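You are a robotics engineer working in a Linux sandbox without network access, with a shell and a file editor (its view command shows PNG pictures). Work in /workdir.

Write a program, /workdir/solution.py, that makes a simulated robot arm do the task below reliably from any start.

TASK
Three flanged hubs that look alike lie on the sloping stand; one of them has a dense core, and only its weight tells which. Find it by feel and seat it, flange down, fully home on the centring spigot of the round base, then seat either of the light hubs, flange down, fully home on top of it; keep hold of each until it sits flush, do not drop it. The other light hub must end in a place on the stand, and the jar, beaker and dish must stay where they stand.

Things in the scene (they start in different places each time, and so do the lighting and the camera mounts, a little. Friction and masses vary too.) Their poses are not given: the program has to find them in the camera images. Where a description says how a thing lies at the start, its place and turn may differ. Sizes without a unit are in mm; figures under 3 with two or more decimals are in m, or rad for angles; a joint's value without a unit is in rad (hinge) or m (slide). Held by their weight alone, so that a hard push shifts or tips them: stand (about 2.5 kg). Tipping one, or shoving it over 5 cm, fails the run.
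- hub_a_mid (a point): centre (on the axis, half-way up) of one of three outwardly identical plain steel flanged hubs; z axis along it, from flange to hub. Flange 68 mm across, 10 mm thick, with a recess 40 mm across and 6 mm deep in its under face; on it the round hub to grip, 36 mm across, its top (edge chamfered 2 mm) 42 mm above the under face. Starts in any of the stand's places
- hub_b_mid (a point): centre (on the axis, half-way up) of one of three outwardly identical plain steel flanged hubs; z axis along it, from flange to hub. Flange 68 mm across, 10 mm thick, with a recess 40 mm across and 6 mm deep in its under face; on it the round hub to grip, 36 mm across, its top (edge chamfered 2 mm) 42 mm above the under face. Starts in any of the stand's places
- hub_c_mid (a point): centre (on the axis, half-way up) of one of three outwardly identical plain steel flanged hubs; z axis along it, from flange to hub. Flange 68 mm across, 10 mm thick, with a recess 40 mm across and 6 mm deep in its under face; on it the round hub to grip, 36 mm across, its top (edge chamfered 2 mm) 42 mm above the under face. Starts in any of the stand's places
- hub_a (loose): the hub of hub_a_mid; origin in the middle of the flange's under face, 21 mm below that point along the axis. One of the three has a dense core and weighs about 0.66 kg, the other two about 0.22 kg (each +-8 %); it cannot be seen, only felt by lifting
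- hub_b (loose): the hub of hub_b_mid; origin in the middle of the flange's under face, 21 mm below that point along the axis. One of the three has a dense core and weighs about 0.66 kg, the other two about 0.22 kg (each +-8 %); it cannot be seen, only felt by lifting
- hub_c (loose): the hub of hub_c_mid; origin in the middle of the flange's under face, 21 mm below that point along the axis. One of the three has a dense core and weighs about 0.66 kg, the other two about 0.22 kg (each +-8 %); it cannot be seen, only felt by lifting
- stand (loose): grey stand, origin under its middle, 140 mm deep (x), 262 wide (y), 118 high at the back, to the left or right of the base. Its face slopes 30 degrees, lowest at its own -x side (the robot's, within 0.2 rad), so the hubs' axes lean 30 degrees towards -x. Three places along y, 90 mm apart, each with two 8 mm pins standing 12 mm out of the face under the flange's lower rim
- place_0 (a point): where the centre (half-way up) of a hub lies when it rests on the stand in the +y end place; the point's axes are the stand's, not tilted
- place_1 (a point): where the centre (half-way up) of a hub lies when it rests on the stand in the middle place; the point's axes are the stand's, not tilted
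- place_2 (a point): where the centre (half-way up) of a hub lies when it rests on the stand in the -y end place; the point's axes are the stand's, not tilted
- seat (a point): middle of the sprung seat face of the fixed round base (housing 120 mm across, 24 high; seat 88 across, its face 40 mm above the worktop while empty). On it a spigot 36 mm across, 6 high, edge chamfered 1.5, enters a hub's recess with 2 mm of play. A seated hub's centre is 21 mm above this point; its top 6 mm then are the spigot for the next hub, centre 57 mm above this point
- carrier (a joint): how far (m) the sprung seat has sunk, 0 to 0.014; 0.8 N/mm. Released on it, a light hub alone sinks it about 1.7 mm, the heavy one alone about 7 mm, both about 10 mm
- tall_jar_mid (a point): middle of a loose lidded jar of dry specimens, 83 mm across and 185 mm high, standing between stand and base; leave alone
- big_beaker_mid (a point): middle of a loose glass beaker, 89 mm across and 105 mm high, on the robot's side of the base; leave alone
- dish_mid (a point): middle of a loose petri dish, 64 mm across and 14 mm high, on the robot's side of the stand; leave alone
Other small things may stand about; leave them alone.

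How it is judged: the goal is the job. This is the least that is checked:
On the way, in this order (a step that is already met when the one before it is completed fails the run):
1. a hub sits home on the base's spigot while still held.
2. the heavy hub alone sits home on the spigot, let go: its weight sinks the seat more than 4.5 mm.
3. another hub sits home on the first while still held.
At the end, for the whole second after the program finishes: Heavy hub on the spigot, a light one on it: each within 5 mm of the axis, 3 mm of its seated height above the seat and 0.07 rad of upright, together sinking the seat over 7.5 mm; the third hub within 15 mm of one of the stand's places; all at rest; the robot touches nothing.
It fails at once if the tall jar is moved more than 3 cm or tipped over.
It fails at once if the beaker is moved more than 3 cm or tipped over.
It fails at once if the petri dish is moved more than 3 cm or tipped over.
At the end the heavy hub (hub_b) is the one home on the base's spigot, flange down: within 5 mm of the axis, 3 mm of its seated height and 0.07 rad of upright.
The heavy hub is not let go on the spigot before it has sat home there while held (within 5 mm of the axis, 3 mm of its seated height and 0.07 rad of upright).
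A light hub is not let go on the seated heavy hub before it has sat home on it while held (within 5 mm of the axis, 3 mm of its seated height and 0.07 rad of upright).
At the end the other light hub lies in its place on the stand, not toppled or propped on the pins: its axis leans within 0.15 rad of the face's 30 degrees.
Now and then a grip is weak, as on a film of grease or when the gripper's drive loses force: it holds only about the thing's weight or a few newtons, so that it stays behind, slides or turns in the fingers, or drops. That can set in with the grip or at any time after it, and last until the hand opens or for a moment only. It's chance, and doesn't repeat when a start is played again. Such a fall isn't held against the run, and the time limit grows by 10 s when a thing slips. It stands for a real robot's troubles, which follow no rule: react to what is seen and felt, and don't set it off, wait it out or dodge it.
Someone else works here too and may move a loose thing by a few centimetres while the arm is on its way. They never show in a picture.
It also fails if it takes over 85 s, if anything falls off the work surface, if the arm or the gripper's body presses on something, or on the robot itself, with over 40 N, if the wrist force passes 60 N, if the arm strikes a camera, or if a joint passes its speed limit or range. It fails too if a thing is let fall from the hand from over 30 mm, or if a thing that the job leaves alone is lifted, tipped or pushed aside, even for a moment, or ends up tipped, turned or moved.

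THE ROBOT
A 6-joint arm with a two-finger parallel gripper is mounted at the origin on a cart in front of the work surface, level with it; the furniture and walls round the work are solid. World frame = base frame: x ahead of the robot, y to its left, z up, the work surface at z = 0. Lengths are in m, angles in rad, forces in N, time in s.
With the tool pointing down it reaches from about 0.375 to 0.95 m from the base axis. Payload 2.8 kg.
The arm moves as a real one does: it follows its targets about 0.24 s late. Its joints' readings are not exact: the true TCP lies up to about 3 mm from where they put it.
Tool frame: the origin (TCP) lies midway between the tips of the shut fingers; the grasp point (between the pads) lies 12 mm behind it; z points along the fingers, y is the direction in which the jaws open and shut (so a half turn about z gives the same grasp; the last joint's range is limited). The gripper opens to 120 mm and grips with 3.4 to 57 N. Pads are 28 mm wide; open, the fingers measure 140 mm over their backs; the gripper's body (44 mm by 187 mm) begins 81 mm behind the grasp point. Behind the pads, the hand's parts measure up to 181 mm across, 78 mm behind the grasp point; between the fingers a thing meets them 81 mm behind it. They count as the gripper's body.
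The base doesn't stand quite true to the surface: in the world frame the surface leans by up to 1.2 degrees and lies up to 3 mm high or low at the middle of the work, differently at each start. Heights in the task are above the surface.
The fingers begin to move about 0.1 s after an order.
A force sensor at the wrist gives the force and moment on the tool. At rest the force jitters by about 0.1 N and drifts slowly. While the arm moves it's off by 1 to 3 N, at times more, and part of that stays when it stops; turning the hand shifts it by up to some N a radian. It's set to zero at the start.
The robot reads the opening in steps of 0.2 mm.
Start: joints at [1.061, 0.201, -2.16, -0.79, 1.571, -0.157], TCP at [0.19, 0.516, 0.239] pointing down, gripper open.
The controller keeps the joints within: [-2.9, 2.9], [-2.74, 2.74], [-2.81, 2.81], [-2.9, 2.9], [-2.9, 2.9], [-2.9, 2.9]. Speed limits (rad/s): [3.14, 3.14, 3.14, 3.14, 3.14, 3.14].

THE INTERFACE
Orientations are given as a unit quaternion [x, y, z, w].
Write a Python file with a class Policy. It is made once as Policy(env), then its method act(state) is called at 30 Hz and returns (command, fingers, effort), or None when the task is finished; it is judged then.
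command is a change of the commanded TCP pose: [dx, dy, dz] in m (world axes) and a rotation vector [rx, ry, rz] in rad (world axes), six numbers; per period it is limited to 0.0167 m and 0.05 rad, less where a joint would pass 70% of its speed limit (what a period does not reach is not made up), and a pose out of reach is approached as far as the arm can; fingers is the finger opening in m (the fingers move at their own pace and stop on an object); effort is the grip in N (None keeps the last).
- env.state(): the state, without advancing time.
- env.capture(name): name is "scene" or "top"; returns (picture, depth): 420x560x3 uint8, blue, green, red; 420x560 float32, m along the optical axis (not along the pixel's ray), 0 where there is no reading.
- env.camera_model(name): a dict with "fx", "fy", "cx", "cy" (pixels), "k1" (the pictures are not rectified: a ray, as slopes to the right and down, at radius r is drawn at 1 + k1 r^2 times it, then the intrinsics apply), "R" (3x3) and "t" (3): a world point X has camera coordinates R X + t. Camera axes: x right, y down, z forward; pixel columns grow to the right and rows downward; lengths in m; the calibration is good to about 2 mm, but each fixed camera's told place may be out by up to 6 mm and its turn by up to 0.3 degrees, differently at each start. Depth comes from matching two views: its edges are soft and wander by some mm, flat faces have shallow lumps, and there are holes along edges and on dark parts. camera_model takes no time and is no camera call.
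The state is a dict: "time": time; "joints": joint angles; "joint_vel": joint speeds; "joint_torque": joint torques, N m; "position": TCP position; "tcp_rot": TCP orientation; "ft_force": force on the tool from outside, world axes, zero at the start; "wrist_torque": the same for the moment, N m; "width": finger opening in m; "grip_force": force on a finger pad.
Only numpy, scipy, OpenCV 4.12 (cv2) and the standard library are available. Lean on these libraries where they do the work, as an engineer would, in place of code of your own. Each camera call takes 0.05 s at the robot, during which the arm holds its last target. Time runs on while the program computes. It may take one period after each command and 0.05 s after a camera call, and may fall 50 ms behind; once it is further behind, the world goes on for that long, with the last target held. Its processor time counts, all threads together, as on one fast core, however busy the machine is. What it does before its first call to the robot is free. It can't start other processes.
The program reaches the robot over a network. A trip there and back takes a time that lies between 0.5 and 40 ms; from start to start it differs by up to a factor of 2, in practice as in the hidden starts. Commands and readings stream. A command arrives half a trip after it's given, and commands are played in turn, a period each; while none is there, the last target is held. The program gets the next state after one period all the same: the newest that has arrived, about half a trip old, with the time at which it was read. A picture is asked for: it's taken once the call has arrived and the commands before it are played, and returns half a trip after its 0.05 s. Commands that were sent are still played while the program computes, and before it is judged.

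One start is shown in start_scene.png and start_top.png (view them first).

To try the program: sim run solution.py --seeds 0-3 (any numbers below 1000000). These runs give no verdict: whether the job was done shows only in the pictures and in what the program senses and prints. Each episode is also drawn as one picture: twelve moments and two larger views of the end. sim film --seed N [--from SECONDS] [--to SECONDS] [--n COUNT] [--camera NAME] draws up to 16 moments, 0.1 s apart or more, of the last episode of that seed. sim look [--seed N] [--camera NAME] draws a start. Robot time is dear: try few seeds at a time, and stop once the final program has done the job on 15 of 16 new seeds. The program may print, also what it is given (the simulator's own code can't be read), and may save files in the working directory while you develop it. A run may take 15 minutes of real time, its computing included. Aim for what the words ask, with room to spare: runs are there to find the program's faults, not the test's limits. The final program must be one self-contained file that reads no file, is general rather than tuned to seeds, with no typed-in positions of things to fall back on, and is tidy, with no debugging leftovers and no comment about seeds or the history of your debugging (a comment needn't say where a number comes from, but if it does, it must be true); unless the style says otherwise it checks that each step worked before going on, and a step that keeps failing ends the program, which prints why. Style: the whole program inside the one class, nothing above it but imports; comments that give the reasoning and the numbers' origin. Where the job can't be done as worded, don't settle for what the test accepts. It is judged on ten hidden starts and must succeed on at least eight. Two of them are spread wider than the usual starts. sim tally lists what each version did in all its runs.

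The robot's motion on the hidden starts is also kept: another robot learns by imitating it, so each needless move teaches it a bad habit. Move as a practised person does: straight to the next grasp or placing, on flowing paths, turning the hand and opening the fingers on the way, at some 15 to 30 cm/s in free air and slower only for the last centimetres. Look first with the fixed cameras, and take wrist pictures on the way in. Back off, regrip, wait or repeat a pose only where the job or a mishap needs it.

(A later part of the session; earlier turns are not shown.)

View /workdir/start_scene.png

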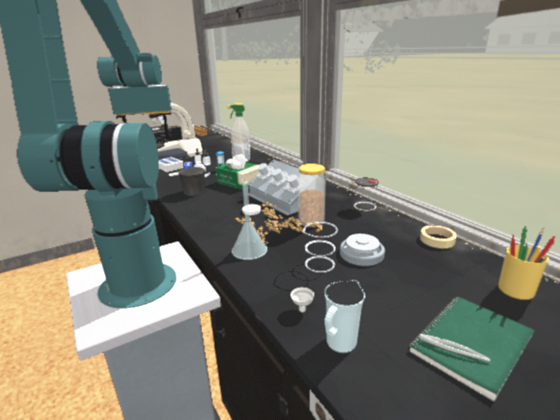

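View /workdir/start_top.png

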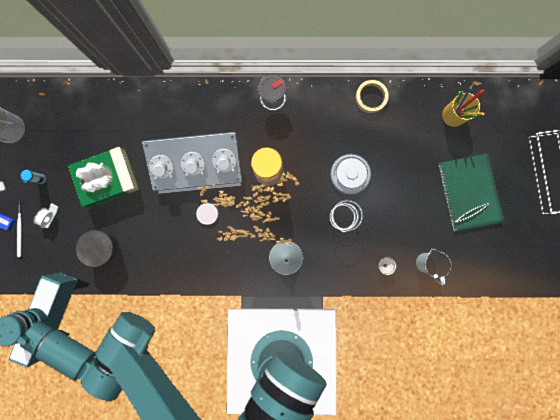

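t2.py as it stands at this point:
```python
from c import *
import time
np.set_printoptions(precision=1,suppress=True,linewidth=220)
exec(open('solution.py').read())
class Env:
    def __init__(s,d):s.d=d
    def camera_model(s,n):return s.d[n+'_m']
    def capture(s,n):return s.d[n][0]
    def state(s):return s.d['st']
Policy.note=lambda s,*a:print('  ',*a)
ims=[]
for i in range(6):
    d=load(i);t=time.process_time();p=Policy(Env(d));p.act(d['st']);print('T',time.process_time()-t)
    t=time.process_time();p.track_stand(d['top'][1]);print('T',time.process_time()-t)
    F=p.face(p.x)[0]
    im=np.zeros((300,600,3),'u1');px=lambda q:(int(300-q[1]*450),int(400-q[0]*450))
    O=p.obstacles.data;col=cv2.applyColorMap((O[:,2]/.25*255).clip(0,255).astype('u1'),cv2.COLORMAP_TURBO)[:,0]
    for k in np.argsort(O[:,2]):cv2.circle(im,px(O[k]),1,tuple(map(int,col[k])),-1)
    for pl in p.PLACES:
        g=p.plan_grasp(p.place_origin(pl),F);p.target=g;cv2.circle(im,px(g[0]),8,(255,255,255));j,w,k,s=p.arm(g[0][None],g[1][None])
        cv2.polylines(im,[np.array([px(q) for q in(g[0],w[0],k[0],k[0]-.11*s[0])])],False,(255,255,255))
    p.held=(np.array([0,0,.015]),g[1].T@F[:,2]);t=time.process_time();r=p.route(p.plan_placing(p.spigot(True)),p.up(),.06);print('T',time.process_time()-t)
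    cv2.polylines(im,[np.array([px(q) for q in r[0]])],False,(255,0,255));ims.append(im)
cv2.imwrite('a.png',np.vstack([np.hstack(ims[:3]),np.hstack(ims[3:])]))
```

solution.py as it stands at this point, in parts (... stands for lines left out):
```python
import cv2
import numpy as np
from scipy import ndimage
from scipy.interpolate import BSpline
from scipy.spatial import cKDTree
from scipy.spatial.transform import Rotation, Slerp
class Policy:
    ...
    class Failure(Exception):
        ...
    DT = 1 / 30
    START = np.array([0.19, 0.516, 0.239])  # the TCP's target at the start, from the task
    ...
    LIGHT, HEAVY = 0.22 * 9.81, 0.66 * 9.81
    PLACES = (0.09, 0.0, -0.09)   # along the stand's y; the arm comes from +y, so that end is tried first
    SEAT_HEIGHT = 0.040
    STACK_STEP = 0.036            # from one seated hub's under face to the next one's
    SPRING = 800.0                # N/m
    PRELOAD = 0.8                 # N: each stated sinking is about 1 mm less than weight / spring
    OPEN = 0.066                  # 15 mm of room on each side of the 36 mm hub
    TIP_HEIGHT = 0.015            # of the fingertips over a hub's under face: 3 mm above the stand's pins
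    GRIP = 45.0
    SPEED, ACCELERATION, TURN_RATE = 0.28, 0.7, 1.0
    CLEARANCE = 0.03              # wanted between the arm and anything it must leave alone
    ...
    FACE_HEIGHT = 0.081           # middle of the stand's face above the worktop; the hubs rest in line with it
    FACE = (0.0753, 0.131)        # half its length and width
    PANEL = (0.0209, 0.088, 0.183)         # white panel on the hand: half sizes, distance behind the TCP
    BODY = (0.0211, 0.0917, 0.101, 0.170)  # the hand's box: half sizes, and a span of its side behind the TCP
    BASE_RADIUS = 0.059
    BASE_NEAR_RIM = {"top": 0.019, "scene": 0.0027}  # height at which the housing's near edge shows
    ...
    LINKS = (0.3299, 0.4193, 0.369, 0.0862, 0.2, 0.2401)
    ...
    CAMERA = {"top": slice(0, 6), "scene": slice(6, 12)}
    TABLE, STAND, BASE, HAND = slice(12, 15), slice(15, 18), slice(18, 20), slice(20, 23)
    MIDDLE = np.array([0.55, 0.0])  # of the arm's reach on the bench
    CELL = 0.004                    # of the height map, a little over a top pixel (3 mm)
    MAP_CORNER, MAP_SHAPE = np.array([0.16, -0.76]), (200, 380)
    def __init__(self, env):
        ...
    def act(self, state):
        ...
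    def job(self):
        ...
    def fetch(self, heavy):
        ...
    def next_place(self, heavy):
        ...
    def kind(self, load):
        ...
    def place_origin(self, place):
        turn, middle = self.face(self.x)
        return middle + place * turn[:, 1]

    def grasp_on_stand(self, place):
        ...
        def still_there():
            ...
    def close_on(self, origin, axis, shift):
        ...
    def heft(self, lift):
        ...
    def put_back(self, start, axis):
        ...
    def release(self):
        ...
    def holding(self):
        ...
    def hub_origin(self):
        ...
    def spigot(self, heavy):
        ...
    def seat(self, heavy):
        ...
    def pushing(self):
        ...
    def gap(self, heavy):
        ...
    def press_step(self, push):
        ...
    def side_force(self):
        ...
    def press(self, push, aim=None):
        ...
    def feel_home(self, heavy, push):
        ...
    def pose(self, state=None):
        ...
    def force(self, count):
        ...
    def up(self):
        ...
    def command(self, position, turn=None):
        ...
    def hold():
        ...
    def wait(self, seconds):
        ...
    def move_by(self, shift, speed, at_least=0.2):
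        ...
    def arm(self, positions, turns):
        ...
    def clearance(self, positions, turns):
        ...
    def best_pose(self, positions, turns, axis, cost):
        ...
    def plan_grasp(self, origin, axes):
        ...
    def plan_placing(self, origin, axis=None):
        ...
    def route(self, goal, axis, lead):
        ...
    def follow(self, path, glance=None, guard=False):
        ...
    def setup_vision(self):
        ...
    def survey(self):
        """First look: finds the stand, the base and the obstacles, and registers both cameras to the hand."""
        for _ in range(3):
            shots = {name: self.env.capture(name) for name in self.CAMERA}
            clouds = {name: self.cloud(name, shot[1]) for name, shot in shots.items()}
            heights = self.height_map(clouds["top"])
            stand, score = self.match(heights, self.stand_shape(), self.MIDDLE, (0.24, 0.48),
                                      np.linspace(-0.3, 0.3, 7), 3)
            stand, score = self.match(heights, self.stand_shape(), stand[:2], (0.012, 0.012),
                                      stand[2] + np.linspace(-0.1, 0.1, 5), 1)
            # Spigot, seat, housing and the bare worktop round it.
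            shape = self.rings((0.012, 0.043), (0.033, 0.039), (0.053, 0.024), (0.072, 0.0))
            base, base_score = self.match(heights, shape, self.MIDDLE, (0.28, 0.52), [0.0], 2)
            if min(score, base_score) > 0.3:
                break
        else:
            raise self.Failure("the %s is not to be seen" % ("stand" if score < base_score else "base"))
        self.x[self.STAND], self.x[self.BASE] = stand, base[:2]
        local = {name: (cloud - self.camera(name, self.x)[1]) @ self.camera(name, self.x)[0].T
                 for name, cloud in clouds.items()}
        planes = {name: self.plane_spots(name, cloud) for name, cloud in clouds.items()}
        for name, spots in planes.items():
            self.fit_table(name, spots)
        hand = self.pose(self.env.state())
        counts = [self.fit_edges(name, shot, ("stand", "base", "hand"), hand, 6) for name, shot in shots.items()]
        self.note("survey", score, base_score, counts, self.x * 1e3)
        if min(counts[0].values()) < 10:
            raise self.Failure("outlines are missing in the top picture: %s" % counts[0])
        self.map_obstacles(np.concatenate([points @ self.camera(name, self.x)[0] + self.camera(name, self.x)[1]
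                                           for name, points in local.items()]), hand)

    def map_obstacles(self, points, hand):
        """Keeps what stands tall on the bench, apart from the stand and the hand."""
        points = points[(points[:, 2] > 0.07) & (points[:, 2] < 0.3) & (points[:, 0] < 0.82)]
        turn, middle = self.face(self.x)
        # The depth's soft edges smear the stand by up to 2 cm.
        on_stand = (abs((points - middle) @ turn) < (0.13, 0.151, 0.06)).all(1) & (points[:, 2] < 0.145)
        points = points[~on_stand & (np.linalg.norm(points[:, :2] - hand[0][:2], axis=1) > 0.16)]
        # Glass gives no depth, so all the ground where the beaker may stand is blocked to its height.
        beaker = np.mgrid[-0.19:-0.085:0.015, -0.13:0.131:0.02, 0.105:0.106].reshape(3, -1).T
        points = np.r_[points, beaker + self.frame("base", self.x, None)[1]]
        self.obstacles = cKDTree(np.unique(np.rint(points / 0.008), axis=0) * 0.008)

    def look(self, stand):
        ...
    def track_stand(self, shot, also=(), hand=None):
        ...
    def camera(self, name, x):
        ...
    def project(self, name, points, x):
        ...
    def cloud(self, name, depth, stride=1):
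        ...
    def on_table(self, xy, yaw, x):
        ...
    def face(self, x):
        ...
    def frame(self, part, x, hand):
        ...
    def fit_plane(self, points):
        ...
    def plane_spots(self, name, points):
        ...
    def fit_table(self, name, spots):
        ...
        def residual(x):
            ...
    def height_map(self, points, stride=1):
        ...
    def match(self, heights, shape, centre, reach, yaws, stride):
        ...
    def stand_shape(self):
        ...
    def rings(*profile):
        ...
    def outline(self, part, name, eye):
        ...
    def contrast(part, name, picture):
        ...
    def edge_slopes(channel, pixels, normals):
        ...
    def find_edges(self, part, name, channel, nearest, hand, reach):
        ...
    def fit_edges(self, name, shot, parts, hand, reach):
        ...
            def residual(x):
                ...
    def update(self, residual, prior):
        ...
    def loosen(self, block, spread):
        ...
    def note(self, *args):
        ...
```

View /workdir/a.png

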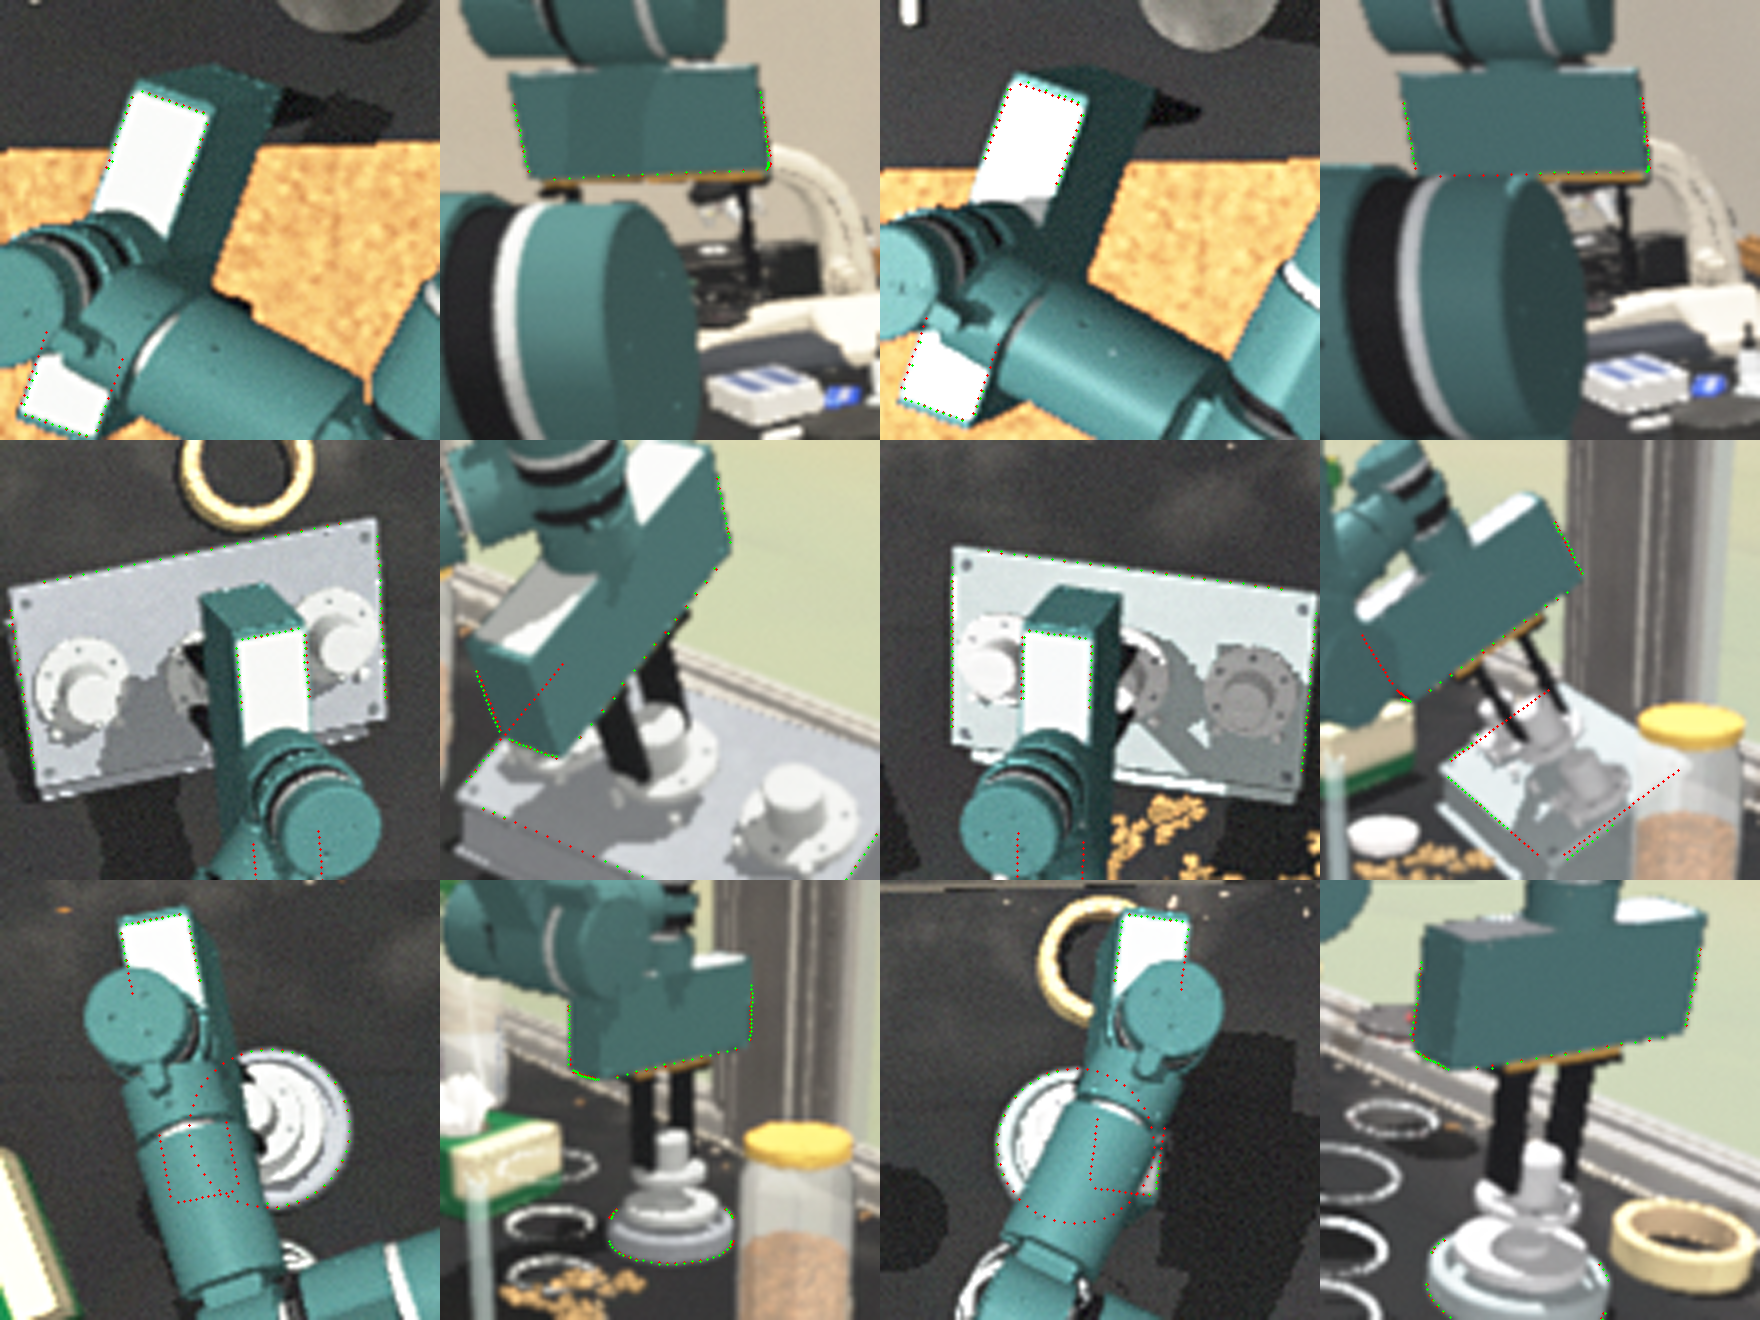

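```bash
cd /workdir; python3 - <<'E'
s=open('solution.py').read()
a=s.index("        local = {name: (cloud - self.camera");b=s.index("        planes = {name")
s=s[:a]+s[b:]
a=s.index("        self.map_obstacles(np.conc");b=s.index("        turn, middle = self.face(self.x)\n        # The depth's soft")
s=s[:a]+'''        self.map_obstacles(shots, hand)

    def map_obstacles(self, shots, hand):
        """Keeps what stands tall on the bench, apart from the stand and the hand."""
        above, beside = (self.cloud(name, shots[name][1]) for name in ("top", "scene"))
        above, beside = (p[(p[:, 2] > 0.07) & (p[:, 2] < 0.3) & (p[:, 0] < 0.82)] for p in (above, beside))
        # Only the side view shows the tips of thin things, but its soft edges trail false points behind
        # them. So its points count only over ground where the top view also shows something.
        near = cKDTree(above[:, :2]).query(beside[:, :2], distance_upper_bound=0.008)[0] < 0.008
        points = np.r_[above, beside[near]]
'''+s[b:]
open('solution.py','w').write(s)
E
OMP_NUM_THREADS=1 python3 t2.py
```

```text
   survey 0.635978102684021 0.6324255466461182 [{'stand': 72, 'base': 48, 'hand': 51}, {'stand': 64, 'base': 16, 'hand': 49}] [  -1.6   -0.5    0.6   -0.2    1.2   -0.2   -1.1    0.1    1.2    0.9   -2.     2.4   16.     2.3    0.   588.6 -312.1   33.8  586.3  157.5   -0.1    0.    -0.4]
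   plan 0 0.39652036587717443 53.006106784483784 [-0.6 -2.3 -2.2]
   route -25.58488143010562 4.415118569894378 0.28
T 1.0821466709999998
   track 0.5620041489601135 [-0.6 -7.9  0. ] [ 0.1 -0.1 -0.8] {'stand': 72}
T 0.04361947399999977
   plan 0 0.39601547082255273 53.04248658925668 [-0.6 -2.3 -2.2]
   plan 0 0.0 60.0 [-0.8 -2.1 -2.3]
   plan 0 0.0 60.0 [-0.9 -2.  -2.4]
   plan 4 0.44172009927921835 32.295273588995855 [ 0.1 -2.1 -1. ]
   route 10.967400974727974 40.96740097472797 0.28
T 0.03446557899999991
   survey 0.654026210308075 0.663860559463501 [{'stand': 72, 'base': 48, 'hand': 49}, {'stand': 63, 'base': 30, 'hand': 56}] [   2.4    1.6   -0.2    1.1   -3.9    2.1    0.3    0.1   -0.7   -0.2    3.1   -0.   -13.7    1.2   -1.6  631.1 -220.3  182.8  639.   284.1   -0.1    0.2    0.2]
   plan 48 1.0037625691629424 55.30305796356338 [-0.5 -2.2 -2.3]
   route 0.4515628454488385 30.451562845448837 0.28
T 0.3739730480000003
   track 0.5988715291023254 [8.9 0.3 0. ] [-0.1  0.1 -2.1] {'stand': 72}
T 0.05748992700000022
   plan 48 1.0025674035171968 54.994516556414425 [-0.5 -2.2 -2.3]
   plan 0 0.1256637061435917 60.0 [-0.6 -2.1 -2.3]
   plan 0 0.0 60.0 [-0.7 -2.  -2.4]
   plan 6 0.31415926535897915 30.673089354717092 [ 0.3 -1.8 -1.5]
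   route 9.51755251572249 39.51755251572249 0.28
T 0.03712796400000018
   survey 0.629625141620636 0.6597194075584412 [{'stand': 72, 'base': 48, 'hand': 50}, {'stand': 56, 'base': 32, 'hand': 47}] [   0.6   -1.9   -1.4   -3.    -1.3   -1.1    2.8   -0.5   -0.9   -0.7    2.5   -2.5   -5.3   13.1    0.3  527.8  243.9 -194.   533.7 -203.3    0.7   -0.1    0.5]
   plan 0 0.323081736521287 60.0 [ 0.5 -2.2 -0.9]
   route 30.0 60.0 0.23900000000000005
T 0.3495803449999997
   track 0.4910036623477936 [8.2 8.1 0. ] [ 0.  -0.  -2.3] {'stand': 72}
T 0.05898767199999977
   plan 0 0.3221985123999928 60.0 [ 0.5 -2.2 -0.9]
   plan 0 0.0 36.228984222385535 [ 0.4 -2.3 -1. ]
   plan 24 0.6492624817418906 30.159883827005547 [ 0.3 -2.4 -1.1]
   plan 6 0.31415926535897937 30.456316401996215 [-0.4 -2.2 -1.8]
   route 7.8232105359505315 37.82321053595053 0.28
T 0.04395457700000005
   survey 0.6285236477851868 0.7113596796989441 [{'stand': 72, 'base': 48, 'hand': 44}, {'stand': 42, 'base': 32, 'hand': 47}] [   0.6   -1.5   -0.1   -3.2   -0.3   -2.5    1.6    0.4    1.3    2.8    0.4    0.5    3.5   16.5   -1.   631.   215.5 -159.4  645.9 -241.9    0.2    0.1    0.7]
   plan 0 0.3341596416459907 60.0 [ 0.4 -2.  -1.1]
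   route 30.0 60.0 0.23900000000000005
T 0.6145378069999996
   track 0.5791851878166199 [1.  0.5 0. ] [-0.2  0.  -1.8] {'stand': 72}
T 0.061218803000000044
   plan 0 0.33340372758414 60.0 [ 0.4 -2.  -1.1]
   plan 0 0.0 39.38327051525897 [ 0.3 -2.1 -1.2]
   plan 73 1.8884470118557073 28.433992679746154 [ 0.3 -2.2 -1.4]
   plan 4 0.4417200992792184 36.12160098194654 [-0.3 -1.8 -1.5]
   route 2.0000000000000018 25.430146455363253 0.28
T 0.045786026000000035
   survey 0.6688587665557861 0.684135913848877 [{'stand': 72, 'base': 48, 'hand': 51}, {'stand': 63, 'base': 22, 'hand': 48}] [   0.9    0.5   -2.    -1.2   -0.4    4.1   -0.7   -1.     1.6   -0.1    2.3    0.1   -4.4   15.2   -1.1  448.  -199.   -84.1  484.7  301.3    0.3   -0.3   -0.3]
   plan 92 2.6058138571410177 35.49711048287616 [-0.4 -2.6 -0.8]
   route -36.82125028903402 -7.727911407919313 0.28
Stopped: there is no free path to [ 0.4 -0.1  0.1]
T 0.9782639529999999
   track 0.556098461151123 [0. 7. 0.] [-0.2 -0.1 -2.9] {'stand': 72}
T 0.0554004560000001
   plan 92 2.607490779248697 35.740919618907625 [-0.4 -2.6 -0.8]
   plan 47 1.6768435406150506 27.628014772340393 [-0.6 -2.6 -1.8]
   plan 0 0.2009353514259848 60.0 [-0.9 -2.5 -2.3]
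   plan 4 0.4417200992792183 34.96354930924461 [ 0.4 -2.2 -0.6]
   route 5.001376452540889 35.00137645254089 0.24499999999999997
T 0.03151084299999951
   survey 0.6521942019462585 0.6292744278907776 [{'stand': 72, 'base': 48, 'hand': 50}, {'stand': 48, 'base': 31, 'hand': 56}] [   0.7    1.4   -2.4    0.6   -1.5    3.4   -0.3   -1.1    3.8    1.     1.9   -1.4  -15.4   -4.3    0.   569.9  171.6 -166.7  550.6 -314.    -0.3    0.    -0.3]
   plan 0 0.32521175400275604 59.76198755728855 [ 0.4 -2.2 -1.1]
   route 30.0 60.0 0.23900000000000005
T 0.8049365870000003
   track 0.5812916159629822 [6.1 0.4 0. ] [ 0.2  0.  -3.7] {'stand': 72}
T 0.05470127600000119
   plan 0 0.32411736644021855 60.0 [ 0.4 -2.2 -1.1]
   plan 47 1.0351169811473087 31.26013930407187 [ 0.3 -2.3 -0.8]
   plan 94 1.848132902622584 37.53029451027454 [ 0.2 -2.3 -0.6]
   plan 6 0.3141592653589794 60.0 [-0.5 -1.9 -1.3]
   route 1.111151003488138 31.111151003488136 0.28
T 0.026286200999999565
```

View /workdir/a.png

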